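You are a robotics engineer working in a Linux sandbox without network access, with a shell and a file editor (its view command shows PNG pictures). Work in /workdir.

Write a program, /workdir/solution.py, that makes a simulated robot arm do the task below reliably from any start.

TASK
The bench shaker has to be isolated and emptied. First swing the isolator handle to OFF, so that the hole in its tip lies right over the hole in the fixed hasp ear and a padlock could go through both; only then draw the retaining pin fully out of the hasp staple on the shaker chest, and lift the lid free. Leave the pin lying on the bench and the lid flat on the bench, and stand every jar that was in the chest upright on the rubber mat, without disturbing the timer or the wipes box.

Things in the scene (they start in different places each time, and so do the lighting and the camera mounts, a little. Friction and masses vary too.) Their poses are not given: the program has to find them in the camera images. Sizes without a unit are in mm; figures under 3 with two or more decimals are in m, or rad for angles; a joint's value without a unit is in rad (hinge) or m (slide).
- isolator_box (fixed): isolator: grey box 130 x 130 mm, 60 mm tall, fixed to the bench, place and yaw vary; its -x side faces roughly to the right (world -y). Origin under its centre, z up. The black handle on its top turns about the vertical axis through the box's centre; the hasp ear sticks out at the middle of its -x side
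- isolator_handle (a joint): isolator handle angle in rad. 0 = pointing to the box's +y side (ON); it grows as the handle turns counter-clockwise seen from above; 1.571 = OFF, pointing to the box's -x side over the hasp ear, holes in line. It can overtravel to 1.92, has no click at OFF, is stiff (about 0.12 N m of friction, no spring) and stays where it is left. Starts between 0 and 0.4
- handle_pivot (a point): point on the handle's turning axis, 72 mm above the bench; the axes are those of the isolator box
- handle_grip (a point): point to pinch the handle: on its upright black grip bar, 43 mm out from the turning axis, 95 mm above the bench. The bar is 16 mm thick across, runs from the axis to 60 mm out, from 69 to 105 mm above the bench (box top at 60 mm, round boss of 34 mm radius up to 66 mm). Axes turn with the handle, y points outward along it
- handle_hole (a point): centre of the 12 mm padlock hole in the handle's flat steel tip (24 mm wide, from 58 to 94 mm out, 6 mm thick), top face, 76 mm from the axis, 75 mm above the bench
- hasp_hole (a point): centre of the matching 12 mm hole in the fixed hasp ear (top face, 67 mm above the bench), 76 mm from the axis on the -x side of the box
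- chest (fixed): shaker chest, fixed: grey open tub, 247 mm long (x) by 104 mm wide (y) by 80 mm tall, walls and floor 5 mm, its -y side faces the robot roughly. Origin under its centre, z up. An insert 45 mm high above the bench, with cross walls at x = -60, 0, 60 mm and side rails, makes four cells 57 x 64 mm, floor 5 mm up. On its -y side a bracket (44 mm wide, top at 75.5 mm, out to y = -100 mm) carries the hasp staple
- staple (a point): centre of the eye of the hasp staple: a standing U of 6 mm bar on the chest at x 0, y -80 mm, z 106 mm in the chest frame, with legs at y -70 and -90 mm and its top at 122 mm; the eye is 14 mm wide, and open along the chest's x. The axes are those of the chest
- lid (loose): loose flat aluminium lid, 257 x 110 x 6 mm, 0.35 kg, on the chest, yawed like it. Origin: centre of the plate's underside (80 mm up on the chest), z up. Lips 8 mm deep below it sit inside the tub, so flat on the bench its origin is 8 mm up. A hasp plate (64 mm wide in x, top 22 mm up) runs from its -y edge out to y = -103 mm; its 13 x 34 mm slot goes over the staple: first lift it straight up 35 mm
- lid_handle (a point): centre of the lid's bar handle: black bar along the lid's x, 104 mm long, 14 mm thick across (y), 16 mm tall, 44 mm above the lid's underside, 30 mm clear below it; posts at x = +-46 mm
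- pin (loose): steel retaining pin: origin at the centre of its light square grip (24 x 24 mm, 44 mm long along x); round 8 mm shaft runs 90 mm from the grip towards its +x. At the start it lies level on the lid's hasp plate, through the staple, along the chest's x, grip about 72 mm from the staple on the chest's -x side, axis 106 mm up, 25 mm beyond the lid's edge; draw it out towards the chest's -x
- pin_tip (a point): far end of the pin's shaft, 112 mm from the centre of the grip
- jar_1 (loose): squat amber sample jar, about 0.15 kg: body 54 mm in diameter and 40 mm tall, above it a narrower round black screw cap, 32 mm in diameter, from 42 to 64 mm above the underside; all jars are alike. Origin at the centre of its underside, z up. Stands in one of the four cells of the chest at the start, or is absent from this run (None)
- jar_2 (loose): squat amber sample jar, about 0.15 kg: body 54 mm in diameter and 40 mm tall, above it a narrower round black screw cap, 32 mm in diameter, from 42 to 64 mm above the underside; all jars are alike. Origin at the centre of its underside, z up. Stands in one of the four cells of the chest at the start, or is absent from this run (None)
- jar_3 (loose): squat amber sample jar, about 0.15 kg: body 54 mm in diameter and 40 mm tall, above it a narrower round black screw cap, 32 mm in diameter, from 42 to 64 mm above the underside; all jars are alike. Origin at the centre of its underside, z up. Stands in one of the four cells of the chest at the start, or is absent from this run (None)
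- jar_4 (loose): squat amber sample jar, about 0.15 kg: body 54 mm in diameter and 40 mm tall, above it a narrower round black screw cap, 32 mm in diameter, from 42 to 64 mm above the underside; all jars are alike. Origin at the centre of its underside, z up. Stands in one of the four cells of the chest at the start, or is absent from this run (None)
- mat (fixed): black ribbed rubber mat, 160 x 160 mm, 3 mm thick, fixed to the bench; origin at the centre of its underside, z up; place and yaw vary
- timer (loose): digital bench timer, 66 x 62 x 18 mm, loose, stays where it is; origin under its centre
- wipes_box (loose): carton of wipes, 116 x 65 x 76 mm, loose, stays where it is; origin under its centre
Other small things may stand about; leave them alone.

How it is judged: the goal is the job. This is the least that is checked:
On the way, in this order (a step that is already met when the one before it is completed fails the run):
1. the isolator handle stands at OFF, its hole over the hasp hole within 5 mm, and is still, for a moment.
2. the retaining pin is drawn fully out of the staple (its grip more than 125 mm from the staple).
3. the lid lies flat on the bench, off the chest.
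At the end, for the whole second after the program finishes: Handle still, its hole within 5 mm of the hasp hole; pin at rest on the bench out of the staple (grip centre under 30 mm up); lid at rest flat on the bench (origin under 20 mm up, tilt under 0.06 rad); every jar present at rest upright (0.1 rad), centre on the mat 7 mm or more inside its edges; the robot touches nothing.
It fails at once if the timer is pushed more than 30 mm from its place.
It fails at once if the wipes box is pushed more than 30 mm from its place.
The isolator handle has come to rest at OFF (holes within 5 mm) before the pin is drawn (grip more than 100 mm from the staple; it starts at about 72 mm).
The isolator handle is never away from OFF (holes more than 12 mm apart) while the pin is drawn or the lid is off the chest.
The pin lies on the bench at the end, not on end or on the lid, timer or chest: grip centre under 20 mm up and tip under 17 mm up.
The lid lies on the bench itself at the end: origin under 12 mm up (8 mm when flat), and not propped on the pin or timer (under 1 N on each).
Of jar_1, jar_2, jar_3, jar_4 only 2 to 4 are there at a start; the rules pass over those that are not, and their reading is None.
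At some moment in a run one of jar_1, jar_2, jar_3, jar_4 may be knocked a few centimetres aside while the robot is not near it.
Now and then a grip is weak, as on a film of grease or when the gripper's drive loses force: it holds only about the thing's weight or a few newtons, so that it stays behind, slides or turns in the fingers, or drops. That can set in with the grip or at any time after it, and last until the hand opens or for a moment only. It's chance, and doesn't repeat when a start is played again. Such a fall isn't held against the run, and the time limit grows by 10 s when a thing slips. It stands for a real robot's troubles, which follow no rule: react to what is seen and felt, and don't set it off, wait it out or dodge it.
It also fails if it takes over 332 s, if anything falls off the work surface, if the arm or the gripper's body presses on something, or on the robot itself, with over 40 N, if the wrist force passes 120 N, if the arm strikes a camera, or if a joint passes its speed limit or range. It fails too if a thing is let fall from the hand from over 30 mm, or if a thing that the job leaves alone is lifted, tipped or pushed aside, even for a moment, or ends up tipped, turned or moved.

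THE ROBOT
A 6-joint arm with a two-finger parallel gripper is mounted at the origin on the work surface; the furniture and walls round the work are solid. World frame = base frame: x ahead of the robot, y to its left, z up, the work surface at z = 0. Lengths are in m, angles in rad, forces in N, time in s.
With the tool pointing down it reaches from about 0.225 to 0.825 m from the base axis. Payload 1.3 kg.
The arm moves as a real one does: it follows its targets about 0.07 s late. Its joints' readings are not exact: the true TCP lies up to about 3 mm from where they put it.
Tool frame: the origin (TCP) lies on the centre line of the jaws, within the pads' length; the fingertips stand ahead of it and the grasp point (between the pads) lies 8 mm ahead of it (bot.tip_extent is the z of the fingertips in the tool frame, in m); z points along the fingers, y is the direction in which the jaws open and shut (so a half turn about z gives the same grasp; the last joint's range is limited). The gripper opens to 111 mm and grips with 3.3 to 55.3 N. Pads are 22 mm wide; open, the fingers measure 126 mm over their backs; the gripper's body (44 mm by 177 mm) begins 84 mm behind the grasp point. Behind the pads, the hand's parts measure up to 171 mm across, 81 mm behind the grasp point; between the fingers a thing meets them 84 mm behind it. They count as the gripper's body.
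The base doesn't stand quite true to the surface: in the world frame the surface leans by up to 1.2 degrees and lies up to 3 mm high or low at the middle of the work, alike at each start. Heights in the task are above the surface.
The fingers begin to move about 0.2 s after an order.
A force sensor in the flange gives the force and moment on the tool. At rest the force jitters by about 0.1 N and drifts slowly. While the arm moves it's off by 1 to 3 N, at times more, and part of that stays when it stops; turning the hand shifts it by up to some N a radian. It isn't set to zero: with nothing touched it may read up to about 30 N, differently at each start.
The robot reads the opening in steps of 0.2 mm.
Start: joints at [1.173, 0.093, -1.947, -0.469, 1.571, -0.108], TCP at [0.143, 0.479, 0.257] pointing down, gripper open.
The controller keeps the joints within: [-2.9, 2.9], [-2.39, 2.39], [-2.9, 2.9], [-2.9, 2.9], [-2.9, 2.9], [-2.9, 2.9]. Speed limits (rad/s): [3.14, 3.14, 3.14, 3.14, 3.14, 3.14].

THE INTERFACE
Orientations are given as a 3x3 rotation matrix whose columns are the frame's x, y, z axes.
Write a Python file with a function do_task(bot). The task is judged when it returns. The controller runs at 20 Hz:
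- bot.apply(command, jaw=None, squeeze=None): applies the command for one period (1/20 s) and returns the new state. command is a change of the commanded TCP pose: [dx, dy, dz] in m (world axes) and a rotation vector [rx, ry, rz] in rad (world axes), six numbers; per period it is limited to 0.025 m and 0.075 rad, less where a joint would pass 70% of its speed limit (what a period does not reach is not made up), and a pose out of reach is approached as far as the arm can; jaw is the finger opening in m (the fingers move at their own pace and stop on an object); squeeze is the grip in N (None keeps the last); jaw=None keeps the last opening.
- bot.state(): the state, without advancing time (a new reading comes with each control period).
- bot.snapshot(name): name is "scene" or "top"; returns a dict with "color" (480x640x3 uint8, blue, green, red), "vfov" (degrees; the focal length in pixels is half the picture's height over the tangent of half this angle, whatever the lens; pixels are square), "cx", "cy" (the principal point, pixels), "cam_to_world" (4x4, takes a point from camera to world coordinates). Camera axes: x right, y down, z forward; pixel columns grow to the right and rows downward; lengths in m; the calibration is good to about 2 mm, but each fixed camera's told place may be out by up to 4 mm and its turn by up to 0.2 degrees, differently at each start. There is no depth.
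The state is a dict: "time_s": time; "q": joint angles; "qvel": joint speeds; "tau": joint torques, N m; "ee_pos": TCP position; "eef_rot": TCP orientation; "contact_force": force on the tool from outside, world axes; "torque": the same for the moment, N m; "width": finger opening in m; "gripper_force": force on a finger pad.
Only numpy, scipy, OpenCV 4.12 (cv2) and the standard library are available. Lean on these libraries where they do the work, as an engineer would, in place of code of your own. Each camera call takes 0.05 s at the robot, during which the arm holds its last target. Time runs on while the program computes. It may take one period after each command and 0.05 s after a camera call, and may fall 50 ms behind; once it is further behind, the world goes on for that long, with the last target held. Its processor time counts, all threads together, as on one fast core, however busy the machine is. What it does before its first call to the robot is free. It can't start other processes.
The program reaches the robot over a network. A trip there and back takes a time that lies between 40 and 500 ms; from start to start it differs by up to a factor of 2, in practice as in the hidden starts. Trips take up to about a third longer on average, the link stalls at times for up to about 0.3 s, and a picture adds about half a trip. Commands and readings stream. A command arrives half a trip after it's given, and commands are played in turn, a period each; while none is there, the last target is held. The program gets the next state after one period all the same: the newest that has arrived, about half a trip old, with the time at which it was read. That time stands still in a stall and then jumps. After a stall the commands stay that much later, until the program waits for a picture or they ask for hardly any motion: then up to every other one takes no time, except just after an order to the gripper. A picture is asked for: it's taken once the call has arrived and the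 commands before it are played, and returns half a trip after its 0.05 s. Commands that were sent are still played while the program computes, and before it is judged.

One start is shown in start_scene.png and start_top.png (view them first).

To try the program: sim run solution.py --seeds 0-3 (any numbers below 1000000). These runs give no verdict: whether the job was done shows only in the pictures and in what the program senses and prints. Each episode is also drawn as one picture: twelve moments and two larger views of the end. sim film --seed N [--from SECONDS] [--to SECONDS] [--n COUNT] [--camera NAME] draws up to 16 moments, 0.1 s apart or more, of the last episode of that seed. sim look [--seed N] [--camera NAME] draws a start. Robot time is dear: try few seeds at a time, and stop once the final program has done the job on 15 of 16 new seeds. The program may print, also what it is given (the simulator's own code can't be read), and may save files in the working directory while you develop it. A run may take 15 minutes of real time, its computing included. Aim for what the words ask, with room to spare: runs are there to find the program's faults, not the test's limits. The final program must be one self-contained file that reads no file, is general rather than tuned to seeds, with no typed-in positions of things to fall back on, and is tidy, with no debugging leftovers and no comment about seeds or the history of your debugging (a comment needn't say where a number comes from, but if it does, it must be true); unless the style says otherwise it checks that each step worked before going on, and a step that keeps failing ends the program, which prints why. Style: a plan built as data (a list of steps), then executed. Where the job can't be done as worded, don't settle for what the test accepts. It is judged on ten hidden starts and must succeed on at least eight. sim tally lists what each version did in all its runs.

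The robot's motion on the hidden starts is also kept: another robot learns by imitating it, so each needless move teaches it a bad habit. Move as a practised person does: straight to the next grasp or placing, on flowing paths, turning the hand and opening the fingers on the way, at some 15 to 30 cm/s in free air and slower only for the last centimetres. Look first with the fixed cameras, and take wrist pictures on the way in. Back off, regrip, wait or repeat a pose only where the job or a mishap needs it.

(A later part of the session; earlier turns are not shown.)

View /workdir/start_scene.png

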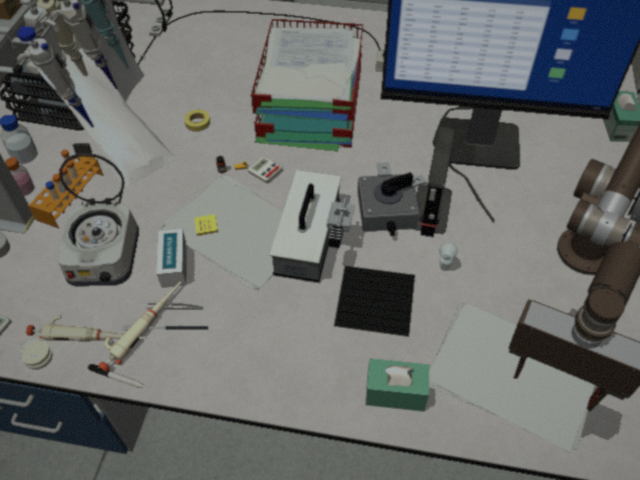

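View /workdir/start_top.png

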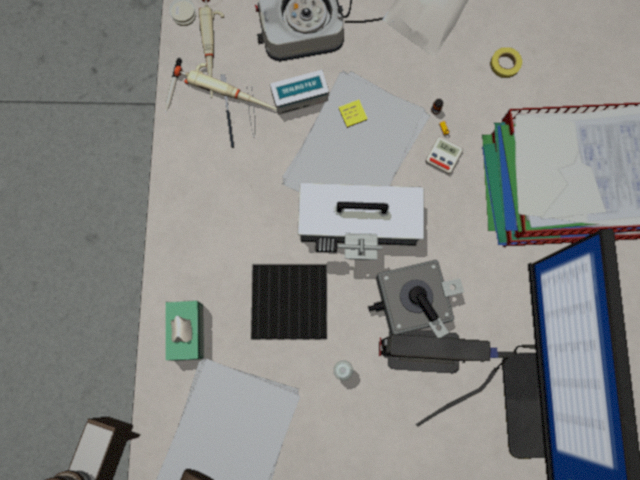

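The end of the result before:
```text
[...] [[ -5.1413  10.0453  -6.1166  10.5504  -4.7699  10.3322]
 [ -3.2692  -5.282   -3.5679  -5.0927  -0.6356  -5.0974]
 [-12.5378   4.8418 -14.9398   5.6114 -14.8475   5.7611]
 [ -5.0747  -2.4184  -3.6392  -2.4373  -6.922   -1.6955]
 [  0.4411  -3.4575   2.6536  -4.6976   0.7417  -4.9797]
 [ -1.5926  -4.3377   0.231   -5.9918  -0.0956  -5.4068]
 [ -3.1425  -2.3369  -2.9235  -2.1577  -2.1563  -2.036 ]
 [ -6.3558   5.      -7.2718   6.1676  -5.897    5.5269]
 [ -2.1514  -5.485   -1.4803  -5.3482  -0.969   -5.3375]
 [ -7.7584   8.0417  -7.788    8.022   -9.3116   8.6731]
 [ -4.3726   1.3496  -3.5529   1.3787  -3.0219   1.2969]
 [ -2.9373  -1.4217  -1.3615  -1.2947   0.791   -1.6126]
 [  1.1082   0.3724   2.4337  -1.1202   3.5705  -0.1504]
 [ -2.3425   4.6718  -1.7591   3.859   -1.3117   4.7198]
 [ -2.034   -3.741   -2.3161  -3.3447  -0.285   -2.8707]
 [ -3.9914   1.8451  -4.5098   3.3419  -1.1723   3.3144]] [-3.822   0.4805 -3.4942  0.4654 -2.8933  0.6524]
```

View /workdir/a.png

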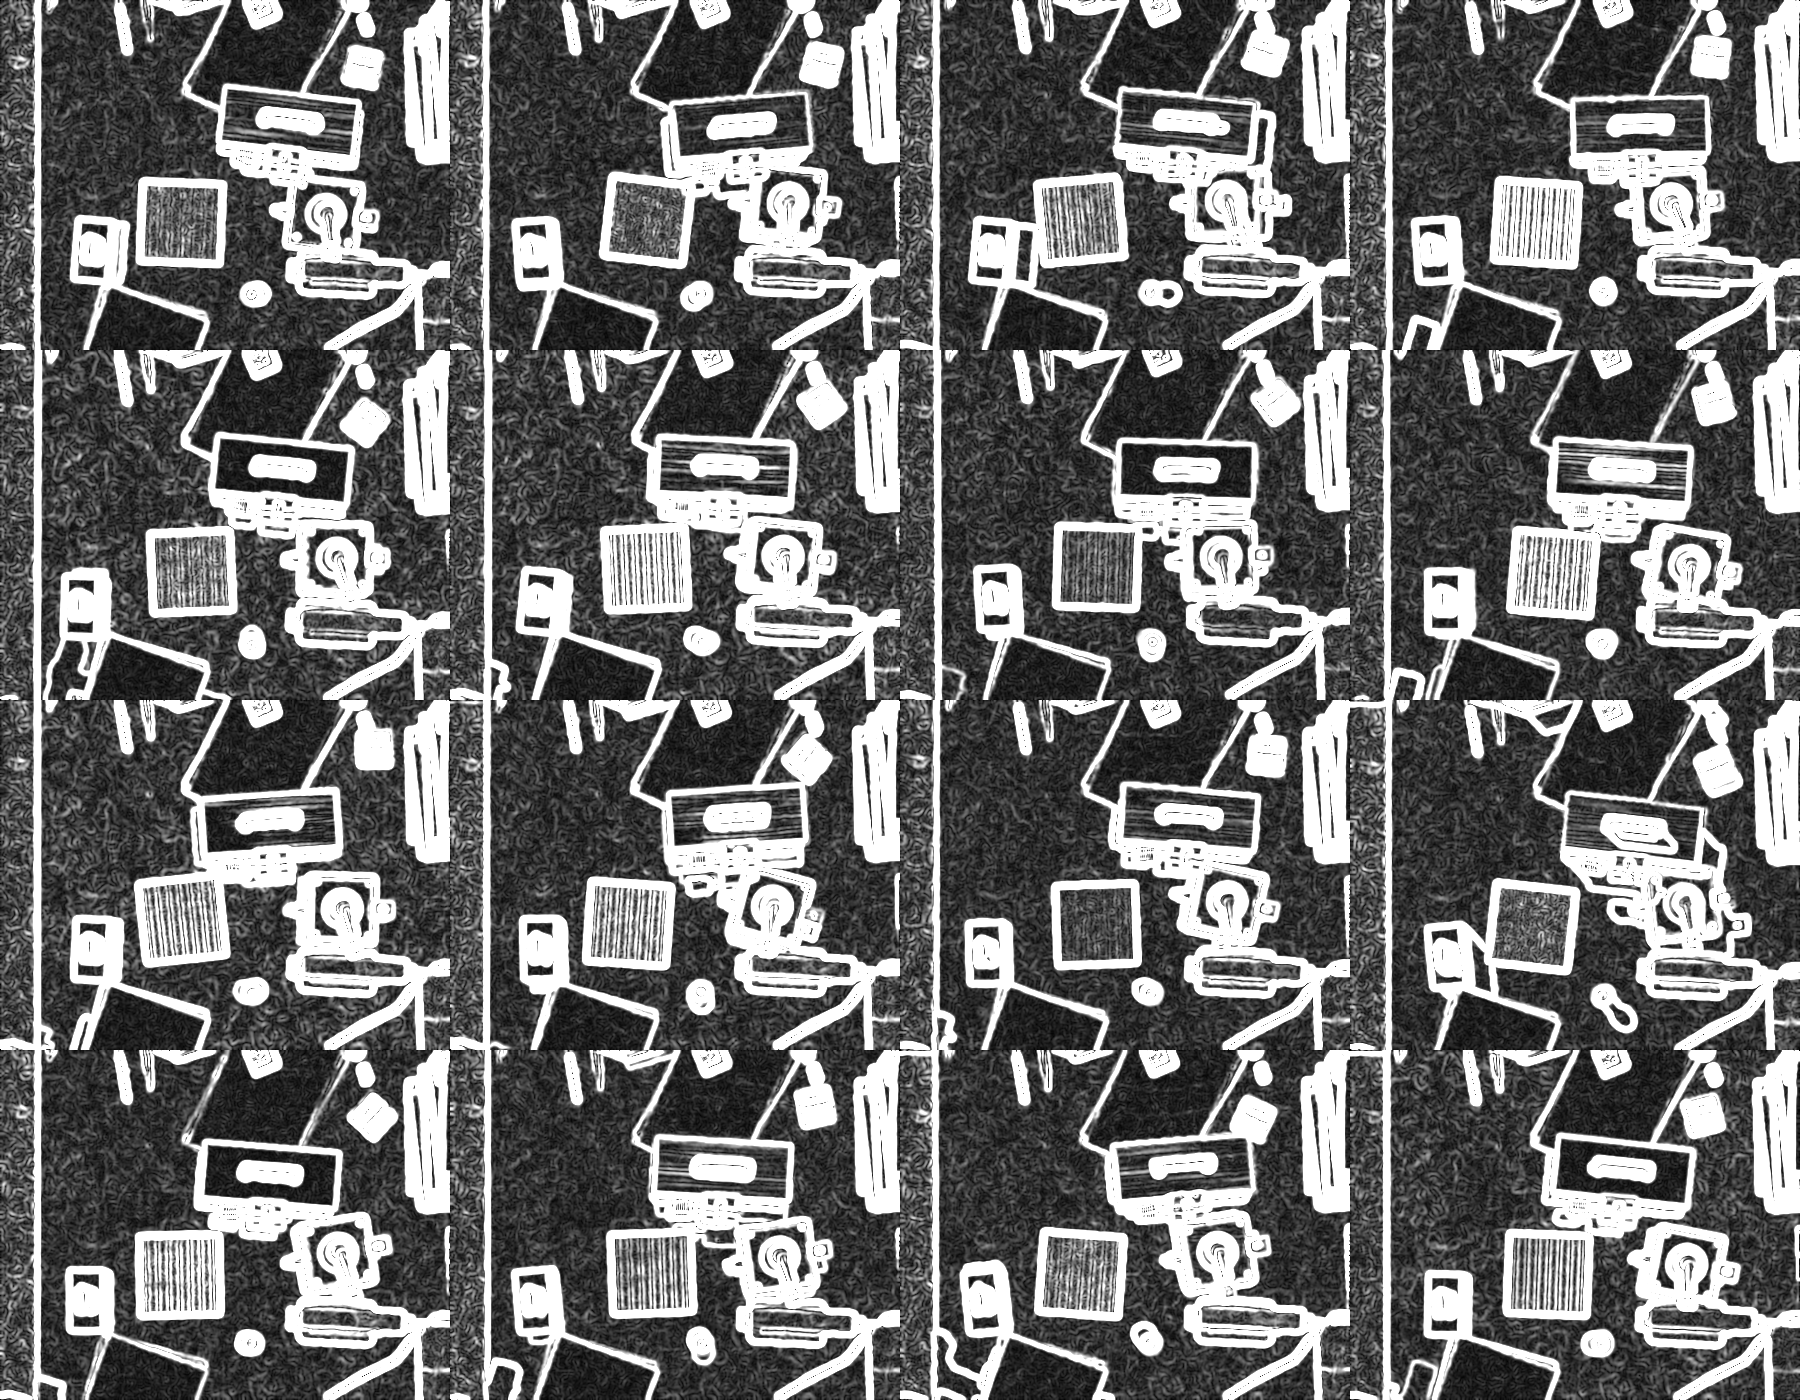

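```bash
cd /workdir; cat > p3_arm.py <<'E'

# ---------------------------------------------------------------- motion
PERIOD = 0.05
GRASP_AHEAD = 0.008                          # grasp point ahead of the TCP
FREE, NEAR, TOUCH = 0.28, 0.12, 0.05         # speeds in m/s: in free air, close to things, at contact
ACCELERATION = 0.8
TURN_LENGTH = 0.22                           # one radian counts as this much travel
GIVE = 0.0003                                # m/s per N by which a compliant hand yields


def hand(point, yaw):
    """Grasp pose with the fingers down and the pads' width along the direction yaw."""
    return frame(*point, yaw) @ np.diag([1.0, -1.0, -1.0, 1.0])


def shifted(pose, by):
    return frame(*by) @ pose


def at_height(pose, z):
    return shifted(pose, (z - pose[2, 3]) * UP)


START = WORLD_TO_BENCH @ hand([0.143, 0.479, 0.258 - GRASP_AHEAD], 1.281)   # the arm's first target

# A waypoint: the speed on the way to it, and how far before it the corner may be cut.
Via = namedtuple("Via", "pose speed blend", defaults=(FREE, 0.05))


def trajectory(start, vias):
    """Poses, one per period, on a path from rest to rest with rounded corners."""
    def vector(T):
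        return np.r_[T[:3, 3], TURN_LENGTH * Rotation.from_matrix(T[:3, :3] @ start[:3, :3].T).as_rotvec()]

    knots, kept = [vector(start)], []
    for via in vias:
        if np.linalg.norm(vector(via.pose) - knots[-1]) > 2e-4:
            knots.append(vector(via.pose))
            kept.append(via)
    if not kept:
        return []
    legs = np.diff(knots, axis=0)
    lengths = np.linalg.norm(legs, axis=1)
    wish = np.array([0.0] + [via.blend for via in kept[:-1]] + [0.0])
    room = np.minimum(1, 0.98 * lengths / np.maximum(wish[:-1] + wish[1:], 1e-9))
    points, limits = [knots[0][None]], [[0.0]]

    def shares(length):
        return np.linspace(0, 1, int(length / 0.002) + 3)[1:, None]

    for i, via in enumerate(kept):
        here = points[-1][-1]
        enter = knots[i + 1] - legs[i] / lengths[i] * wish[i + 1] * room[i]
        u = shares(np.linalg.norm(enter - here))
        points.append(here + u * (enter - here))
        limits.append(np.full(len(u), via.speed))
        if wish[i + 1] > 0:
            leave = knots[i + 1] + legs[i + 1] / lengths[i + 1] * wish[i + 1] * room[i + 1]
            u = shares(2 * wish[i + 1])
            points.append((1 - u) ** 2 * enter + 2 * u * (1 - u) * knots[i + 1] + u ** 2 * leave)
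            limits.append(np.full(len(u), max(via.speed, kept[i + 1].speed)))
    points, speed = np.vstack(points), np.concatenate(limits)
    steps = np.diff(points, axis=0)
    ds = np.linalg.norm(steps, axis=1) + 1e-9
    bend = np.linalg.norm(np.diff(steps / ds[:, None], axis=0), axis=1) / (0.5 * (ds[1:] + ds[:-1]))
    speed[1:-1] = np.minimum(speed[1:-1], np.sqrt(1.5 * ACCELERATION / (bend + 1e-9)))
    speed[-1] = 0
    gained = 2 * ACCELERATION * np.r_[0, np.cumsum(ds)]
    speed = np.sqrt(np.maximum(0, np.minimum(
        gained + np.minimum.accumulate(speed ** 2 - gained),
        np.minimum.accumulate((speed ** 2 + gained)[::-1])[::-1] - gained)))
    times = np.r_[0, np.cumsum(2 * ds / (speed[1:] + speed[:-1]))]
    ticks = PERIOD * np.arange(0, np.ceil(times[-1] / PERIOD) + 1)
    samples = sum(weight * np.array([np.interp(ticks + lead * PERIOD, times, p) for p in points.T]).T
                  for lead, weight in ((0, 0.25), (0.5, 0.5), (1, 0.25)))
    return [frame(*s[:3]) @ turn(s[3:] / TURN_LENGTH) @ shifted(start, -start[:3, 3]) for s in samples]


class Arm:
    """Streams poses of the grasp point, given in the bench frame as the cameras see it."""

    def __init__(self, bot):
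        self.bot = bot
        self.state = bot.state()
        self.pose = START
        self.sent = self.tcp_target(START, np.zeros(3))
        self.offset = np.zeros(3)            # from where the cameras see a thing to where the arm feels it
        self.forces = [self.state["contact_force"]]
        self.zero = self.forces[0]
        self.jaw = self.squeeze = None

    @staticmethod
    def tcp_target(pose, offset):
        return BENCH_TO_WORLD @ shifted(pose, offset) @ frame(z=-GRASP_AHEAD)

    @property
    def force(self):
        return np.mean(self.forces[-2:], axis=0) - self.zero

    @property
    def width(self):
        return self.state["width"]

    def tare(self):
        self.zero = np.mean(self.forces[-6:], axis=0)

    def step(self, pose, give=None):
        """One period. `give` holds the directions in which the hand yields to force."""
        if give is not None:
            push = np.atleast_2d(give) @ self.force
            push -= np.clip(push, -1.5, 1.5)
            self.offset = self.offset + GIVE * PERIOD * np.clip(push, -25, 25) @ np.atleast_2d(give)
        target = self.tcp_target(pose, self.offset)
        spin = Rotation.from_matrix(target[:3, :3] @ self.sent[:3, :3].T).as_rotvec()
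        self.state = self.bot.apply(np.r_[target[:3, 3] - self.sent[:3, 3], spin],
                                    jaw=self.jaw, squeeze=self.squeeze)
        self.pose, self.sent = pose, target
        self.forces = self.forces[-9:] + [self.state["contact_force"]]

    def hold(self, seconds, give=None):
        for _ in range(round(seconds / PERIOD)):
            self.step(self.pose, give)

    def move(self, vias, give=None, watch=None):
        for pose in trajectory(self.pose, vias):
            self.step(pose, give)
            if watch:
                watch()
E
cat > p4_try.py <<'E'
def do_task(bot):
    np.set_printoptions(precision=4,suppress=True)
    shots=[bot.snapshot(n) for n in ('top','scene')]
    views=[View(s) for s in shots]; v=survey(views); print(v[:12])
    arm=Arm(bot); M=bot.mark
    iso=frame(v[3],v[4],0,v[5]); chest=frame(v[7],v[8],0,v[9]); mat=frame(v[0],v[1],0,v[2])
    def hp(a): return hand(carry(iso@frame(yaw=a),[0,0.043,0.104]),v[5]+a-np.pi/2)
    g=hp(v[6]); arm.jaw=0.046; arm.squeeze=40
    arm.move([Via(at_height(g,0.24),FREE,0.1),Via(at_height(g,0.125),FREE,0.005),Via(g,NEAR)])
    M('close handle');arm.jaw=0.0;arm.hold(0.4);arm.tare();XY=np.eye(3)[:2]
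    arm.hold(0.6,XY);M('turn')
    arm.move([Via(hp(a),0.2,0.02) for a in np.linspace(v[6],np.pi/2,12)[1:]],XY)
    M('end');arm.hold(0.8,XY);print('offset',arm.offset,arm.width)
    arm.jaw=0.05;arm.hold(0.35);M('topin')
    cy=v[9]+np.pi
    g=hand(carry(chest,[v[10],-0.08,0.110]),cy)
    arm.move([Via(at_height(arm.pose,0.16),FREE,0.03),Via(at_height(g,0.16),FREE,0.025),Via(g,NEAR)])
    w=View(bot.snapshot('top'),v[12:18]);bot.snapshot('scene')
    r=fit([w],lambda p:isolator_solids(*v[3:6],p[0]),[np.pi/2],[0.2],(4,3,2,1.5));print('handle',r-np.pi/2)
    M('close pin');arm.tare();arm.jaw=0;arm.squeeze=30;arm.hold(1.2,chest[:3,1]);print('offset',arm.offset,arm.width);M('draw')
    out=shifted(g,-0.065*chest[:3,0]);arm.move([Via(out,NEAR)],chest[:3,1])
    p=hand([0.575,0.30,0.016],np.pi/2)
    arm.move([Via(at_height(p,0.11),FREE,0.04),Via(at_height(p,0.03),FREE,0.003),Via(p,TOUCH)]);M('pin down')
    arm.hold(0.3);arm.jaw=0.044;arm.hold(0.35)
    g=hand(carry(chest,[0,0,0.124]),cy)
    arm.move([Via(at_height(p,0.18),FREE,0.06),Via(at_height(g,0.18),FREE,0.03),Via(g,NEAR)])
    M('close lid');arm.jaw=0;arm.squeeze=45;arm.hold(0.4);arm.tare();arm.hold(0.8,chest[:3,1]);print('offset',arm.offset,arm.width);M('lift')
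    p=hand([0.665,0.36,0.052],np.pi/2)
    arm.move([Via(at_height(g,0.165),NEAR,0.003),Via(at_height(g,0.19),FREE,0.02),Via(at_height(p,0.19),FREE,0.04),Via(at_height(p,0.066),FREE,0.003),Via(p,TOUCH)]);M('lid down')
    arm.hold(0.3);arm.jaw=0.054;arm.hold(0.1)
    w=View(bot.snapshot('top'),v[12:18]);bot.snapshot('scene')
    jars=[]
    for x in (-0.09,-0.03,0.03,0.09):
        c=carry(chest,[x,0,0.069]);cap=[disc(0,0,16,42,64,BLACK)]
        d=w.sample(w.project(c+np.array([[[a,b,0] for a in (-.006,0,.006)] for b in (-.006,0,.006)])),w.color).mean((0,1));print(x,d)
        if d.max()<50: jars.append(x)
    for x,s in zip(jars,[(-1,1),(-1,-1),(1,1),(1,-1)]):
        g=hand(carry(chest,[x,0,0.061]),cy);M('to jar');arm.jaw=0.054
        arm.move([Via(at_height(arm.pose,0.15),FREE,0.04),Via(at_height(g,0.15),FREE,0.04),Via(at_height(g,0.085),FREE,0.003),Via(g,NEAR)])
        M('close jar');arm.jaw=0;arm.squeeze=20;arm.hold(0.15);bot.snapshot('top');bot.snapshot('scene');arm.hold(0.1);M('lift jar')
        p=hand(carry(mat,[0.035*s[0],0.035*s[1],0.059]),cy)
        arm.move([Via(at_height(g,0.11),NEAR,0.003),Via(at_height(g,0.2),FREE,0.04),Via(at_height(p,0.2),FREE,0.06),Via(at_height(p,0.073),FREE,0.003),Via(p,TOUCH)]);M('jar down')
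        arm.hold(0.3);arm.jaw=0.054;arm.hold(0.1);bot.snapshot('top');bot.snapshot('scene')
    arm.move([Via(at_height(arm.pose,0.2))]);bot.snapshot('top');bot.snapshot('scene')
E
cat > devwrap.py <<'E'

import pickle as _pk, time as _t
_real=do_task
class _Bot:
    def __init__(s,b): s.b=b;s.log=[];s.pics=[];s.tip_extent=b.tip_extent;s.tag=''
    def mark(s,t): s.tag+=t
    def state(s): return s.b.state()
    def apply(s,c,jaw=None,squeeze=None):
        r=s.b.apply(c,jaw=jaw,squeeze=squeeze);s.log.append((np.array(c),jaw,squeeze,r,s.tag));s.tag='';return r
    def snapshot(s,n):
        r=s.b.snapshot(n);s.pics.append((n,len(s.log),r));s.tag+='[%s]'%n;return r
def do_task(bot):
    b=_Bot(bot)
    try: _real(b)
    finally:
        name='data/r_%d.pkl'%(_t.time()*1e6);_pk.dump((b.log,b.pics),open(name,'wb'));print(name)
E
cat > go.sh <<'E'
#!/bin/bash
# usage: go.sh program seeds
cat $1 devwrap.py > dev.py
sim run dev.py --seeds $2 > o.txt 2>&1
python3 - <<'P'
import re,os
t=open('o.txt').read()
for blk in re.split(r'(?m)^(?=seed \d+:)',t):
    m=re.match(r'seed (\d+):',blk);f=re.search(r'data/r_\d+.pkl',blk)
    if m and f: os.rename(f.group(0),f'data/run{m.group(1)}.pkl')
print(re.sub(r'\s*data/r_\d+.pkl','',t))
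P
E
chmod +x go.sh; cat p1_geom.py p2_vision.py p3_arm.py p4_try.py > try.py; ./go.sh try.py 0
cat > show.py <<'E'
import pickle,sys,numpy as np
np.set_printoptions(precision=1,suppress=True,linewidth=200,floatmode='fixed')
log,pics=pickle.load(open(f'data/run{sys.argv[1]}.pkl','rb'))
t0,t1=float(sys.argv[2]),float(sys.argv[3]);k=int(sys.argv[4]) if len(sys.argv)>4 else 1
p=np.array([0.143,0.479,0.258]);f0=np.mean([l[3]['contact_force'] for l in log[10:30]],0)
for i,(c,j,sq,s,tag) in enumerate(log):
    p=p+c[:3]
    if t0<=s['time_s']<=t1 and (i%k==0 or tag): print('%.2f'%s['time_s'],p*1000,s['ee_pos']*1000,'%.3f'%np.arctan2(s['eef_rot'][1,0],s['eef_rot'][0,0]),'F',s['contact_force']-f0,'w %.1f g %.1f'%(s['width']*1000,s['gripper_force']),j,tag)
E
python3 show.py 0 3 24 2
```

```text
seed 0: ran (51.47 s, 0.31 s of it while the program computed)
  peaks (forces smoothed over 0.04 s; joint_speed as a share of its limit): {'wrist_N': 9.67, 'joint_speed': 0.34}
  printed:
    [ 0.4556  0.238  -0.0369  0.4669 -0.0417  1.4512  0.226   0.6354  0.0314
     -1.6892 -0.072  -0.0791]
    offset [-0.0007  0.0031  0.    ] 0.015708
    handle [-0.0316]
    offset [-0.0007  0.0031  0.    ] 0.023936
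    offset [-0.0007  0.0031  0.    ] 0.013838
    -0.09 [35.7778 34.7778 36.4444]
    -0.03 [35.3333 35.5556 36.8889]
    0.03 [33.4444 33.     33.2222]
    0.09 [33.1111 33.1111 34.    ]
seed 0 drawn, picture: /workdir/pics/film_18_0.png
1 run

3.07 [388.8  13.0 243.0] [354.4  69.2 242.9] 0.372 F [ 2.2 -1.5  0.5] w 46.0 g 0.0 0.046 
3.17 [400.4  -8.7 235.6] [367.4  45.0 242.3] 0.317 F [ 1.7 -2.8 -0.8] w 46.0 g 0.0 0.046 
3.25 [410.6 -27.6 220.6] [376.6  28.2 241.7] 0.279 F [ 2.6 -3.2  1.0] w 46.0 g 0.0 0.046 
3.38 [417.9 -40.7 198.2] [392.0   0.6 236.6] 0.217 F [ 1.9 -3.9  0.1] w 46.0 g 0.0 0.046 
3.47 [421.8 -47.3 171.5] [402.2 -19.0 226.3] 0.176 F [ 2.0 -3.1  0.2] w 46.0 g 0.0 0.046 
3.57 [423.0 -48.8 145.3] [414.7 -37.0 211.4] 0.138 F [ 3.4 -5.6  1.8] w 46.0 g 0.0 0.046 
3.67 [423.2 -48.6 126.3] [419.8 -47.7 183.4] 0.114 F [ 1.7 -4.3  0.3] w 46.0 g 0.0 0.046 
3.77 [423.3 -48.3 113.8] [421.8 -51.2 156.2] 0.105 F [ 3.3 -5.0  0.8] w 46.0 g 0.0 0.046 
3.87 [423.3 -48.2 107.4] [421.7 -51.0 135.4] 0.105 F [ 3.4 -3.4 -0.9] w 46.0 g 0.0 0.046 
3.98 [423.3 -48.2 106.6] [422.2 -50.3 119.5] 0.106 F [ 2.7 -4.0 -0.1] w 46.0 g 0.0 0.046 
4.03 [423.3 -48.2 106.6] [422.3 -50.0 114.3] 0.106 F [ 2.5 -2.8  0.1] w 46.0 g 0.0 0.0 close handle
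4.07 [423.3 -48.2 106.6] [422.1 -49.7 111.0] 0.107 F [ 2.6 -3.9  0.6] w 46.0 g 0.0 0.0 
4.17 [423.3 -48.2 106.6] [423.0 -48.7 108.2] 0.108 F [ 2.8 -4.0  0.3] w 46.0 g 0.0 0.0 
4.26 [423.3 -48.2 106.6] [423.5 -47.6 107.8] 0.110 F [ 3.4 -4.5  0.5] w 46.0 g 0.0 0.0 
4.37 [423.3 -48.2 106.6] [424.0 -45.1 107.2] 0.110 F [ 2.2 -4.1 -0.5] w 45.4 g 0.0 0.0 
4.47 [423.3 -48.2 106.6] [424.0 -45.1 106.8] 0.110 F [ 3.0 -3.5 -0.1] w 32.5 g 0.0 0.0 
4.58 [423.3 -48.2 106.6] [423.8 -46.0 106.5] 0.109 F [ 0.8 -3.7  1.2] w 17.0 g 0.9 0.0 
4.67 [423.3 -48.2 106.6] [423.8 -45.5 106.4] 0.111 F [ 1.3 -3.2  2.0] w 15.7 g 40.0 0.0 
4.78 [423.3 -48.2 106.6] [423.8 -45.5 106.4] 0.111 F [ 0.9 -2.7  2.7] w 15.7 g 40.0 0.0 
4.88 [423.3 -48.2 106.6] [423.8 -45.5 106.4] 0.111 F [ 0.3 -2.2  3.5] w 15.7 g 40.0 0.0 
4.97 [423.3 -48.2 106.6] [423.8 -45.5 106.4] 0.111 F [-0.1 -1.8  4.2] w 15.7 g 40.0 0.0 
5.03 [423.3 -48.3 106.6] [423.8 -45.5 106.4] 0.111 F [-0.5 -1.6  4.4] w 15.7 g 40.0 0.0 turn
5.08 [423.3 -48.6 106.6] [423.8 -45.5 106.4] 0.111 F [-0.5 -1.7  4.7] w 15.7 g 40.0 0.0 
5.14 [423.6 -50.5 106.6] [423.8 -45.5 106.4] 0.111 F [-0.9 -1.5  5.0] w 15.7 g 40.0 0.0 
5.27 [424.2 -53.8 106.5] [423.8 -45.7 106.4] 0.115 F [-0.4 -1.6  5.8] w 15.7 g 40.0 0.0 
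5.37 [425.2 -57.4 106.5] [424.0 -47.0 106.3] 0.145 F [ 0.6 -0.5  5.9] w 15.7 g 40.0 0.0 
5.47 [426.6 -60.9 106.4] [424.3 -49.3 106.3] 0.202 F [3.4 0.1 5.3] w 15.7 g 40.0 0.0 
5.58 [428.3 -64.2 106.4] [425.2 -52.9 106.2] 0.287 F [4.1 0.3 5.6] w 15.7 g 40.0 0.0 
5.67 [430.3 -67.4 106.3] [426.5 -56.5 106.2] 0.376 F [4.5 0.5 5.8] w 15.7 g 39.9 0.0 
5.76 [432.6 -70.4 106.3] [427.8 -59.4 106.1] 0.450 F [3.4 0.3 5.5] w 15.7 g 39.9 0.0 
5.88 [435.2 -73.1 106.3] [429.9 -63.3 106.1] 0.553 F [3.5 0.3 6.3] w 15.7 g 39.9 0.0 
5.97 [438.0 -75.7 106.2] [432.1 -66.4 106.0] 0.642 F [3.0 0.9 6.9] w 15.7 g 39.9 0.0 
6.06 [441.0 -77.9 106.2] [434.1 -68.9 106.0] 0.716 F [2.8 1.8 6.0] w 15.7 g 39.9 0.0 
6.17 [444.2 -79.9 106.2] [437.0 -71.9 106.0] 0.813 F [1.4 1.3 7.1] w 15.7 g 39.9 0.0 
6.27 [447.6 -81.5 106.2] [439.9 -74.4 105.9] 0.901 F [0.2 1.3 6.3] w 15.7 g 40.0 0.0 
6.38 [451.1 -82.9 106.2] [443.2 -76.7 105.9] 0.998 F [1.5 1.7 6.2] w 15.7 g 40.0 0.0 
6.46 [454.7 -83.9 106.2] [446.0 -78.4 105.9] 1.072 F [0.3 1.7 6.2] w 15.7 g 40.0 0.0 
6.57 [458.1 -84.5 106.2] [449.7 -80.1 105.9] 1.168 F [-0.9  0.9  6.1] w 15.7 g 40.0 0.0 
6.67 [460.0 -84.8 106.2] [453.3 -81.5 105.9] 1.257 F [0.9 1.9 6.3] w 15.7 g 40.1 0.0 
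6.78 [460.5 -84.8 106.2] [457.0 -82.5 105.9] 1.348 F [-0.9  2.0  6.2] w 15.7 g 40.1 0.0 
6.87 [460.5 -84.6 106.2] [459.3 -83.0 105.9] 1.402 F [-0.6  3.3  7.1] w 15.7 g 40.1 0.0 end
6.97 [460.4 -84.4 106.2] [460.5 -83.2 105.9] 1.429 F [-0.6  3.1  6.4] w 15.7 g 40.1 0.0 
7.07 [460.3 -84.3 106.2] [460.6 -83.2 105.9] 1.433 F [-0.4  2.8  5.6] w 15.7 g 40.1 0.0 
7.17 [460.3 -84.1 106.2] [460.7 -83.2 105.9] 1.436 F [0.7 3.4 4.9] w 15.7 g 40.1 0.0 
7.27 [460.3 -83.9 106.3] [460.8 -83.3 105.9] 1.439 F [1.8 4.1 3.6] w 15.7 g 40.1 0.0 
7.38 [460.3 -83.7 106.3] [460.9 -83.3 105.9] 1.440 F [2.5 3.9 3.5] w 15.7 g 40.1 0.0 
7.47 [460.3 -83.5 106.3] [460.9 -83.3 105.9] 1.440 F [2.2 3.7 3.6] w 15.7 g 40.1 0.0 
7.54 [460.3 -83.4 106.3] [460.9 -83.3 105.9] 1.440 F [2.4 4.1 3.6] w 15.7 g 40.1 0.0 
7.67 [460.3 -83.3 106.3] [460.9 -83.2 105.9] 1.440 F [2.5 3.4 3.0] w 15.7 g 40.1 0.05 
7.77 [460.3 -83.3 106.3] [460.9 -83.2 106.0] 1.440 F [2.7 3.2 3.1] w 15.7 g 40.1 0.05 
7.88 [460.3 -83.3 106.3] [460.9 -83.2 106.0] 1.440 F [2.8 3.2 2.8] w 15.7 g 40.1 0.05 
7.95 [460.3 -83.3 106.3] [460.9 -83.2 106.0] 1.440 F [2.9 3.1 3.0] w 15.7 g 40.1 0.05 
8.03 [460.3 -83.3 106.9] [460.5 -83.7 105.6] 1.455 F [1.1 1.7 0.6] w 17.0 g 1.4 0.05 topin
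8.06 [460.3 -83.3 108.8] [458.8 -85.3 104.7] 1.455 F [-1.9  0.9 -0.4] w 20.2 g 0.0 0.05 
8.18 [460.2 -83.5 118.6] [458.3 -87.4 104.5] 1.444 F [-2.0  0.3  0.7] w 36.8 g 0.0 0.05 
8.26 [460.2 -83.5 136.5] [457.6 -86.0 103.7] 1.447 F [-1.6 -0.4  0.4] w 47.3 g 0.0 0.05 
8.37 [463.0 -78.2 153.7] [455.6 -82.8 106.5] 1.449 F [-2.6 -0.4 -1.6] w 49.7 g 0.0 0.05 
8.47 [470.0 -64.7 161.9] [456.4 -83.5 123.0] 1.450 F [-3.0 -0.4 -0.1] w 49.9 g 0.0 0.05 
8.56 [481.4 -42.9 163.1] [457.8 -84.3 139.5] 1.449 F [-2.7 -1.7  0.4] w 49.9 g 0.0 0.05 
8.68 [494.4 -18.1 163.6] [464.0 -78.1 154.6] 1.439 F [-2.7 -4.6 -0.3] w 49.9 g 0.0 0.05 
8.77 [507.4   6.7 164.1] [472.9 -58.9 159.4] 1.440 F [-1.4 -0.2 -0.1] w 49.9 g 0.0 0.05 
8.88 [520.3  31.5 164.7] [487.2 -33.7 161.8] 1.441 F [-2.7 -0.3 -1.6] w 49.9 g 0.0 0.05 
8.97 [533.3  56.4 165.2] [500.4  -7.6 162.4] 1.444 F [-2.1 -1.8  1.7] w 49.9 g 0.0 0.05 
9.07 [546.0  80.7 165.7] [513.5  19.0 162.9] 1.448 F [-2.4 -1.1  0.7] w 49.9 g 0.0 0.05 
9.18 [555.8  99.5 164.5] [526.5  46.4 163.3] 1.452 F [-2.3 -0.3  0.1] w 49.9 g 0.0 0.05 
9.27 [561.2 110.0 155.3] [538.3  68.7 163.7] 1.452 F [-1.2 -0.3  0.2] w 49.9 g 0.0 0.05 
9.35 [562.7 112.9 140.4] [548.1  88.6 164.1] 1.452 F [-1.1 -0.1 -0.1] w 49.9 g 0.0 0.05 
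9.45 [562.8 113.1 128.3] [556.6 104.5 160.6] 1.453 F [-1.5  0.1  2.0] w 49.9 g 0.0 0.05 
9.56 [562.9 113.3 118.8] [560.6 112.4 146.6] 1.453 F [-2.0  0.1 -0.6] w 49.9 g 0.0 0.05 
9.68 [562.9 113.3 116.4] [564.4 113.1 133.9] 1.452 F [-1.1 -0.9  1.7] w 49.9 g 0.0 0.05 
10.30 [562.9 113.3 116.4] [563.0 113.2 116.2] 1.452 F [-1.7 -0.1  0.7] w 49.9 g 0.0 0 [top][scene]close pin
10.34 [562.9 113.3 116.4] [563.0 113.2 116.2] 1.452 F [-1.8 -0.1  0.5] w 49.9 g 0.0 0 
10.43 [562.9 113.3 116.4] [562.9 113.3 116.1] 1.452 F [-1.6 -0.1  0.5] w 49.9 g 0.0 0 
10.55 [562.9 113.3 116.4] [562.8 113.6 116.1] 1.453 F [-1.8  0.4  0.5] w 49.9 g 0.0 0 
10.63 [562.9 113.3 116.4] [562.8 113.7 116.1] 1.453 F [-1.7  0.0  0.7] w 48.2 g 0.0 0 
10.74 [562.9 113.3 116.4] [562.8 113.8 116.1] 1.453 F [-1.7  0.0  0.6] w 34.0 g 0.0 0 
10.84 [562.9 113.3 116.4] [562.7 113.8 116.1] 1.455 F [-2.1  0.0  0.7] w 23.9 g 29.7 0 
10.95 [562.9 113.3 116.4] [562.8 113.8 116.1] 1.454 F [-1.9  0.2  0.6] w 23.9 g 29.7 0 
11.05 [562.9 113.3 116.4] [562.8 113.8 116.0] 1.454 F [-1.8  0.3  1.0] w 23.9 g 29.7 0 
11.15 [562.9 113.3 116.4] [562.9 113.8 115.9] 1.452 F [-2.4  0.2  1.1] w 23.9 g 29.7 0 
11.25 [562.9 113.3 116.4] [562.9 113.8 115.9] 1.452 F [-2.4  0.2  1.3] w 23.9 g 29.7 0 
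11.34 [562.9 113.3 116.4] [562.9 113.8 115.9] 1.452 F [-2.4  0.4  1.2] w 23.9 g 29.7 0 
11.44 [562.9 113.3 116.4] [562.9 113.8 115.9] 1.452 F [-2.5  0.1  1.2] w 23.9 g 29.7 0 
11.49 [563.0 114.0 116.4] [562.9 113.8 115.9] 1.452 F [-2.6  0.2  1.4] w 23.9 g 29.7 0 draw
11.53 [563.2 115.8 116.4] [562.9 113.8 115.9] 1.452 F [-2.6  0.2  1.6] w 23.9 g 29.7 0 
11.64 [564.3 125.2 116.6] [562.9 113.8 115.9] 1.452 F [-2.7  0.1  1.5] w 23.9 g 29.7 0 
11.73 [565.7 137.2 116.8] [562.8 113.9 115.7] 1.453 F [-1.2 -0.4  1.3] w 23.9 g 29.7 0 
11.82 [567.2 149.1 117.0] [563.0 116.1 115.0] 1.451 F [-3.5 -1.4  3.5] w 23.9 g 29.7 0 
11.95 [568.6 161.0 117.2] [565.4 129.1 115.2] 1.443 F [ 0.0 -1.7  1.8] w 23.9 g 29.7 0 
12.03 [569.9 172.3 117.4] [565.9 143.5 115.4] 1.450 F [-2.2 -1.2  1.0] w 23.9 g 29.7 0 
12.12 [570.5 177.4 117.5] [565.9 156.6 115.5] 1.457 F [-1.6 -0.9  1.8] w 23.9 g 29.7 0 
12.24 [570.6 178.6 117.5] [567.8 171.2 115.8] 1.457 F [-2.0  0.1  1.1] w 23.9 g 29.6 0 
12.35 [570.7 184.1 117.6] [568.9 179.5 116.2] 1.457 F [-2.0  1.0  1.1] w 23.9 g 29.6 0 
12.42 [571.1 197.8 117.9] [569.4 179.7 116.3] 1.454 F [-2.9  0.2  0.7] w 23.9 g 29.6 0 
12.54 [571.6 219.3 118.2] [570.3 181.1 116.4] 1.454 F [-2.2 -0.1  0.8] w 23.9 g 29.6 0 
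12.64 [572.2 246.3 118.7] [572.7 185.6 116.6] 1.455 F [-1.8 -2.9  0.0] w 23.9 g 29.7 0 
12.74 [572.8 272.6 118.1] [571.7 208.5 116.4] 1.477 F [-2.6 -0.9  0.4] w 23.9 g 29.7 0 
12.85 [573.3 290.7 109.9] [571.8 238.7 117.1] 1.506 F [-3.3 -0.3 -0.1] w 23.9 g 29.7 0 
12.95 [573.6 300.1  92.5] [571.9 267.5 117.2] 1.535 F [-2.3 -1.2  0.9] w 23.9 g 29.7 0 
13.03 [573.8 301.9  67.6] [570.3 290.8 113.9] 1.561 F [-1.8  0.7  1.4] w 23.9 g 29.7 0 
13.12 [574.0 302.2  48.3] [569.7 302.7 101.3] 1.573 F [-3.1  0.3  1.6] w 23.9 g 29.7 0 
13.25 [574.0 302.4  37.0] [572.0 309.5  74.9] 1.577 F [-2.9  2.6 -0.4] w 23.9 g 29.7 0 
13.35 [574.1 302.5  31.5] [573.2 308.4  53.3] 1.576 F [-1.2  0.0 -0.5] w 23.9 g 29.7 0 
13.44 [574.1 302.6  26.9] [573.4 307.8  40.1] 1.575 F [-3.4  1.1 -0.5] w 23.9 g 29.7 0 
13.53 [574.1 302.6  25.7] [573.5 307.7  33.9] 1.576 F [-2.8  1.3 -1.0] w 23.9 g 29.7 0 
13.60 [574.1 302.6  25.7] [573.5 307.9  31.0] 1.577 F [-2.5  0.1 -0.5] w 23.9 g 29.7 0 pin down
13.65 [574.1 302.6  25.7] [573.2 307.6  28.6] 1.577 F [-3.2  0.0 -0.9] w 23.9 g 29.7 0 
13.74 [574.1 302.6  25.7] [572.8 306.5  25.8] 1.576 F [-2.6  0.2  0.6] w 23.9 g 29.7 0 
13.84 [574.1 302.6  25.7] [573.3 305.7  25.8] 1.575 F [-2.9 -0.0 -0.1] w 23.9 g 29.7 0 
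13.93 [574.1 302.6  25.7] [573.6 304.8  25.8] 1.573 F [-3.3  0.7  0.8] w 23.9 g 29.7 0.044 
14.04 [574.1 302.6  25.7] [574.0 303.8  25.8] 1.572 F [-2.9  0.8  0.6] w 23.9 g 29.7 0.044 
14.14 [574.1 302.6  25.7] [574.2 303.4  25.8] 1.571 F [-2.9  1.0  0.3] w 23.9 g 29.7 0.044 
14.23 [574.1 302.6  26.3] [574.2 303.2  25.8] 1.571 F [-3.5  1.0  0.8] w 24.5 g 0.0 0.044 
14.32 [574.1 302.5  32.1] [574.3 301.9  25.3] 1.571 F [-2.7  0.4 -0.1] w 35.0 g 0.0 0.044 
14.44 [574.0 302.3  46.0] [574.5 301.7  25.4] 1.571 F [-2.6  0.2 -0.1] w 43.2 g 0.0 0.044 
14.54 [573.8 301.9  68.0] [573.7 301.4  25.1] 1.571 F [-2.2  0.2 -0.1] w 43.9 g 0.0 0.044 
14.62 [573.6 301.4  95.6] [571.2 300.4  28.2] 1.570 F [-2.7 -0.3 -2.1] w 43.9 g 0.0 0.044 
14.75 [573.4 300.9 123.6] [569.6 299.6  52.6] 1.570 F [-2.9 -0.4 -0.8] w 43.9 g 0.0 0.044 
14.82 [573.8 297.9 151.3] [568.9 299.1  71.2] 1.570 F [-4.3  0.5 -0.5] w 43.9 g 0.0 0.044 
14.94 [576.1 286.8 172.8] [570.0 299.1 105.3] 1.570 F [-3.6 -0.7 -0.1] w 43.9 g 0.0 0.044 
15.04 [580.3 267.3 185.1] [569.8 298.6 133.1] 1.570 F [-4.1  0.0 -0.2] w 43.9 g 0.0 0.044 
15.15 [586.2 240.7 188.7] [572.3 291.7 159.8] 1.568 F [-3.6  2.1  0.7] w 43.9 g 0.0 0.044 
15.25 [592.4 213.5 188.3] [575.2 275.7 174.1] 1.562 F [-2.7  1.9 -0.1] w 43.9 g 0.0 0.044 
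15.35 [598.5 186.3 187.9] [583.9 251.8 184.3] 1.550 F [-1.7 -0.2 -0.4] w 43.9 g 0.0 0.044 
15.43 [604.6 159.1 187.4] [589.8 228.2 185.9] 1.539 F [-1.8 -0.1  0.2] w 43.9 g 0.0 0.044 
15.55 [610.7 131.9 187.0] [595.8 195.4 183.3] 1.524 F [-2.8 -1.0 -0.9] w 43.9 g 0.0 0.044 
15.65 [616.8 104.7 186.6] [602.2 168.2 183.2] 1.512 F [-1.2 -1.6 -0.3] w 43.9 g 0.0 0.044 
15.75 [622.9  77.5 186.2] [608.3 141.0 182.7] 1.500 F [-0.6 -0.1 -0.1] w 43.9 g 0.0 0.044 
15.85 [628.4  53.3 185.1] [614.0 113.7 182.8] 1.488 F [-1.7  0.7 -0.2] w 43.9 g 0.0 0.044 
15.93 [631.9  38.2 177.3] [617.3  93.3 182.7] 1.479 F [-1.0  1.0 -1.7] w 43.9 g 0.0 0.044 
16.05 [633.4  32.0 161.7] [623.8  59.2 184.3] 1.463 F [-1.9 -0.9  0.7] w 43.9 g 0.0 0.044 
16.14 [633.6  31.8 148.3] [627.9  37.7 181.2] 1.449 F [-1.1  0.3  0.5] w 43.9 g 0.0 0.044 
16.25 [633.7  32.0 136.6] [633.7  26.3 170.1] 1.443 F [-1.1 -1.2  1.2] w 43.9 g 0.0 0.044 
16.35 [633.7  32.1 130.4] [634.3  28.4 155.0] 1.447 F [-2.2 -1.0 -0.2] w 43.9 g 0.0 0.044 
16.40 [633.8  32.1 129.5] [634.2  29.1 148.4] 1.448 F [-3.3 -0.9  0.3] w 43.9 g 0.0 0.044 
16.49 [633.8  32.1 129.5] [634.6  30.9 138.4] 1.452 F [-1.9 -0.1  0.0] w 43.9 g 0.0 0 close lid
16.55 [633.8  32.1 129.5] [633.8  33.9 132.9] 1.454 F [-2.7  0.8 -0.6] w 43.9 g 0.0 0 
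16.65 [633.8  32.1 129.5] [634.1  31.3 130.6] 1.452 F [-2.1  0.4  0.3] w 43.9 g 0.0 0 
16.73 [633.8  32.1 129.5] [634.3  32.0 130.3] 1.452 F [-2.2  0.5  0.2] w 43.9 g 0.0 0 
16.82 [633.8  32.1 129.5] [634.2  32.7 130.2] 1.453 F [-1.5  0.6  0.7] w 43.4 g 0.0 0 
16.93 [633.8  32.1 129.5] [633.7  33.2 129.4] 1.453 F [-1.5 -0.5  0.1] w 30.5 g 0.0 0 
17.05 [633.8  32.1 129.5] [634.0  32.9 129.4] 1.456 F [-1.0 -0.0 -1.5] w 13.8 g 45.0 0 
17.14 [633.8  32.1 129.5] [633.9  32.9 129.4] 1.456 F [-1.5  0.5  1.1] w 13.8 g 45.0 0 
17.24 [633.8  32.1 129.5] [633.9  32.9 129.4] 1.456 F [-1.7  0.3  1.1] w 13.8 g 45.0 0 
17.32 [633.8  32.1 129.5] [633.9  32.9 129.4] 1.456 F [-1.8  0.2  0.7] w 13.8 g 45.0 0 
17.44 [633.8  32.1 129.5] [633.9  32.9 129.4] 1.456 F [-1.8  0.0  0.9] w 13.8 g 45.0 0 
17.54 [633.8  32.1 129.5] [633.9  32.9 129.4] 1.456 F [-1.7 -0.0  1.1] w 13.8 g 45.0 0 
17.65 [633.8  32.1 129.5] [633.9  32.9 129.4] 1.456 F [-1.9 -0.1  0.6] w 13.8 g 45.0 0 
17.69 [633.7  32.1 130.1] [633.9  32.9 129.4] 1.456 F [-1.8  0.0  0.6] w 13.8 g 45.0 0 lift
17.74 [633.7  32.1 132.0] [633.9  32.9 129.4] 1.456 F [-2.0 -0.0  0.9] w 13.8 g 45.0 0 
17.83 [633.7  31.9 141.5] [633.9  32.9 129.4] 1.456 F [-2.0  0.2  0.6] w 13.8 g 45.0 0 
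17.95 [633.6  31.7 153.5] [633.9  32.9 129.4] 1.456 F [-1.6  0.2  0.8] w 13.8 g 45.0 0 
18.02 [633.5  31.5 165.5] [632.8  32.9 129.4] 1.456 F [-0.8  0.4  0.7] w 13.8 g 45.0 0 
18.12 [633.4  31.7 180.1] [631.6  31.5 136.2] 1.457 F [ 4.6  0.1 -5.8] w 13.8 g 45.0 0 
18.25 [634.0  38.4 192.3] [631.0  29.1 150.7] 1.446 F [ 2.4 -0.9 -5.8] w 13.8 g 45.0 0 
18.32 [635.4  54.5 195.9] [628.2  28.1 157.9] 1.450 F [-2.2 -0.5 -3.2] w 13.8 g 45.0 0 
18.38 [637.6  79.0 196.3] [627.1  28.6 163.4] 1.450 F [-1.9  0.9 -3.4] w 13.8 g 45.0 0 
18.54 [640.1 106.8 196.8] [632.0  35.9 184.9] 1.445 F [-2.8 -3.4 -1.7] w 13.8 g 45.0 0 
18.65 [642.6 134.6 197.3] [633.4  61.3 188.8] 1.457 F [-2.7  1.5 -5.1] w 13.8 g 45.0 0 
18.74 [645.1 162.4 197.8] [636.0  79.9 194.9] 1.466 F [-2.5 -2.9 -1.1] w 13.8 g 45.0 0 
18.84 [647.6 190.2 198.3] [639.4 110.7 198.8] 1.479 F [-2.9  1.5 -3.3] w 13.8 g 45.0 0 
18.93 [650.1 218.0 198.8] [640.1 137.3 198.4] 1.493 F [-1.1 -0.3 -3.7] w 13.8 g 45.0 0 
19.05 [652.6 245.8 199.3] [642.0 177.7 199.2] 1.510 F [-2.8  0.9 -3.2] w 13.8 g 45.0 0 
19.12 [655.1 273.6 199.8] [643.9 193.9 199.6] 1.515 F [-3.9 -0.6 -2.0] w 13.8 g 45.0 0 
19.24 [657.6 301.3 200.3] [647.4 226.7 200.0] 1.525 F [-4.3  0.0 -2.9] w 13.8 g 45.0 0 
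19.34 [660.1 328.4 200.1] [649.7 254.7 200.5] 1.536 F [-2.6 -0.9 -6.0] w 13.8 g 45.0 0 
19.43 [661.8 347.8 192.7] [651.6 280.9 200.9] 1.546 F [-3.2  0.5 -3.5] w 13.8 g 45.0 0 
19.54 [662.9 358.1 176.3] [654.1 311.3 201.3] 1.557 F [-2.7 -0.5 -2.9] w 13.8 g 45.0 0 
19.63 [663.2 360.5 150.5] [656.1 336.1 201.0] 1.567 F [-3.3  1.7 -2.5] w 13.8 g 45.0 0 
19.74 [663.4 361.0 122.6] [656.3 358.0 192.5] 1.575 F [-4.1  0.6 -1.6] w 13.8 g 45.0 0 
19.85 [663.6 361.4  98.0] [658.9 366.0 171.9] 1.577 F [-3.2 -0.4 -4.2] w 13.8 g 45.0 0 
19.95 [663.7 361.7  81.4] [662.2 367.3 148.7] 1.576 F [-2.6 -1.2 -1.5] w 13.8 g 45.0 0 
20.03 [663.8 361.8  72.6] [662.4 365.6 123.6] 1.575 F [-3.2 -0.2 -4.0] w 13.8 g 45.0 0 
20.13 [663.8 361.9  67.5] [662.0 364.7  98.0] 1.574 F [-1.8 -1.0 -4.5] w 13.8 g 45.0 0 
20.25 [663.8 362.0  63.8] [662.6 365.3  81.0] 1.575 F [-2.7  0.2 -4.0] w 13.8 g 45.0 0 
20.32 [663.8 362.0  63.3] [662.7 365.6  75.0] 1.575 F [-2.2  0.3 -3.7] w 13.8 g 45.0 0 lid down
20.44 [663.8 362.0  63.3] [663.2 365.6  69.0] 1.575 F [-2.0  0.7 -2.6] w 13.8 g 45.0 0 
20.53 [663.8 362.0  63.3] [662.4 365.1  64.5] 1.575 F [-2.5 -0.2 -3.4] w 13.8 g 45.0 0 
20.63 [663.8 362.0  63.3] [662.5 365.1  63.7] 1.574 F [-2.3 -0.0 -3.6] w 13.8 g 45.0 0.054 
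21.30 [663.8 362.0  64.0] [665.0 362.2  64.4] 1.570 F [-3.3  1.1 -0.4] w 52.9 g 0.0 0.054 [top][scene]to jar
21.38 [663.8 361.9  69.7] [665.1 362.2  64.4] 1.571 F [-2.9  0.7  0.4] w 53.9 g 0.0 0.054 
21.50 [663.7 361.6  83.7] [664.9 362.1  64.1] 1.571 F [-2.9  0.6 -0.2] w 54.0 g 0.0 0.054 
21.62 [663.5 361.2 105.7] [663.4 361.5  63.3] 1.571 F [-2.0  0.9  0.2] w 54.0 g 0.0 0.054 
21.72 [663.3 359.8 132.1] [659.4 359.6  67.6] 1.571 F [-2.7 -0.1 -1.5] w 54.0 g 0.0 0.054 
21.82 [662.5 351.0 150.4] [659.3 359.7  89.0] 1.571 F [-1.1  0.8 -0.6] w 54.0 g 0.0 0.054 
21.89 [661.0 333.5 159.4] [659.7 359.7 109.5] 1.571 F [-2.3 -1.1 -0.5] w 54.0 g 0.0 0.054 
22.02 [659.0 307.3 160.4] [659.5 355.9 140.1] 1.570 F [-2.9  0.8 -0.1] w 54.0 g 0.0 0.054 
22.11 [656.8 279.6 159.9] [660.6 343.5 154.2] 1.564 F [-2.0  0.9  1.8] w 54.0 g 0.0 0.054 
22.15 [654.6 251.8 159.4] [659.8 334.4 156.9] 1.559 F [-2.7  1.8  0.4] w 54.0 g 0.0 0.054 
22.15 [652.4 224.1 158.9] [659.8 334.4 156.9] 1.559 F [-2.7  1.8  0.4] w 54.0 g 0.0 0.054 
22.41 [650.2 196.4 158.4] [661.8 267.4 155.6] 1.513 F [-0.6 -4.6 -0.1] w 54.0 g 0.0 0.054 
22.50 [648.0 168.6 157.9] [654.8 277.9 156.3] 1.532 F [-2.2  0.9  1.0] w 54.0 g 0.0 0.054 
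22.61 [646.0 143.7 154.9] [650.6 255.2 156.8] 1.530 F [-5.3 -0.1  1.8] w 54.0 g 0.0 0.054 
22.70 [644.9 128.5 143.7] [652.3 220.3 156.7] 1.503 F [-1.9  0.7  1.4] w 54.0 g 0.0 0.054 
22.82 [644.5 122.0 123.2] [649.0 190.3 156.3] 1.490 F [-1.7  1.5 -0.3] w 54.0 g 0.0 0.054 
22.91 [644.6 122.0 100.6] [646.2 168.4 156.0] 1.485 F [-3.1  0.8  2.0] w 54.0 g 0.0 0.054 
23.02 [644.7 122.3  85.6] [645.8 143.5 151.9] 1.469 F [-3.6  1.8  0.9] w 54.0 g 0.0 0.054 
23.08 [644.8 122.5  74.1] [645.7 126.5 145.9] 1.456 F [-4.4 -1.9  1.0] w 54.0 g 0.0 0.054 
23.20 [644.8 122.6  68.7] [647.2 121.1 127.4] 1.454 F [-3.5  0.7  1.8] w 54.0 g 0.0 0.054 
23.29 [644.8 122.6  68.1] [644.7 122.8 104.8] 1.457 F [-2.1  0.6  0.1] w 54.0 g 0.0 0 close jar
23.41 [644.8 122.6  68.1] [645.1 126.4  88.6] 1.463 F [-1.9  0.3  0.6] w 54.0 g 0.0 0
```

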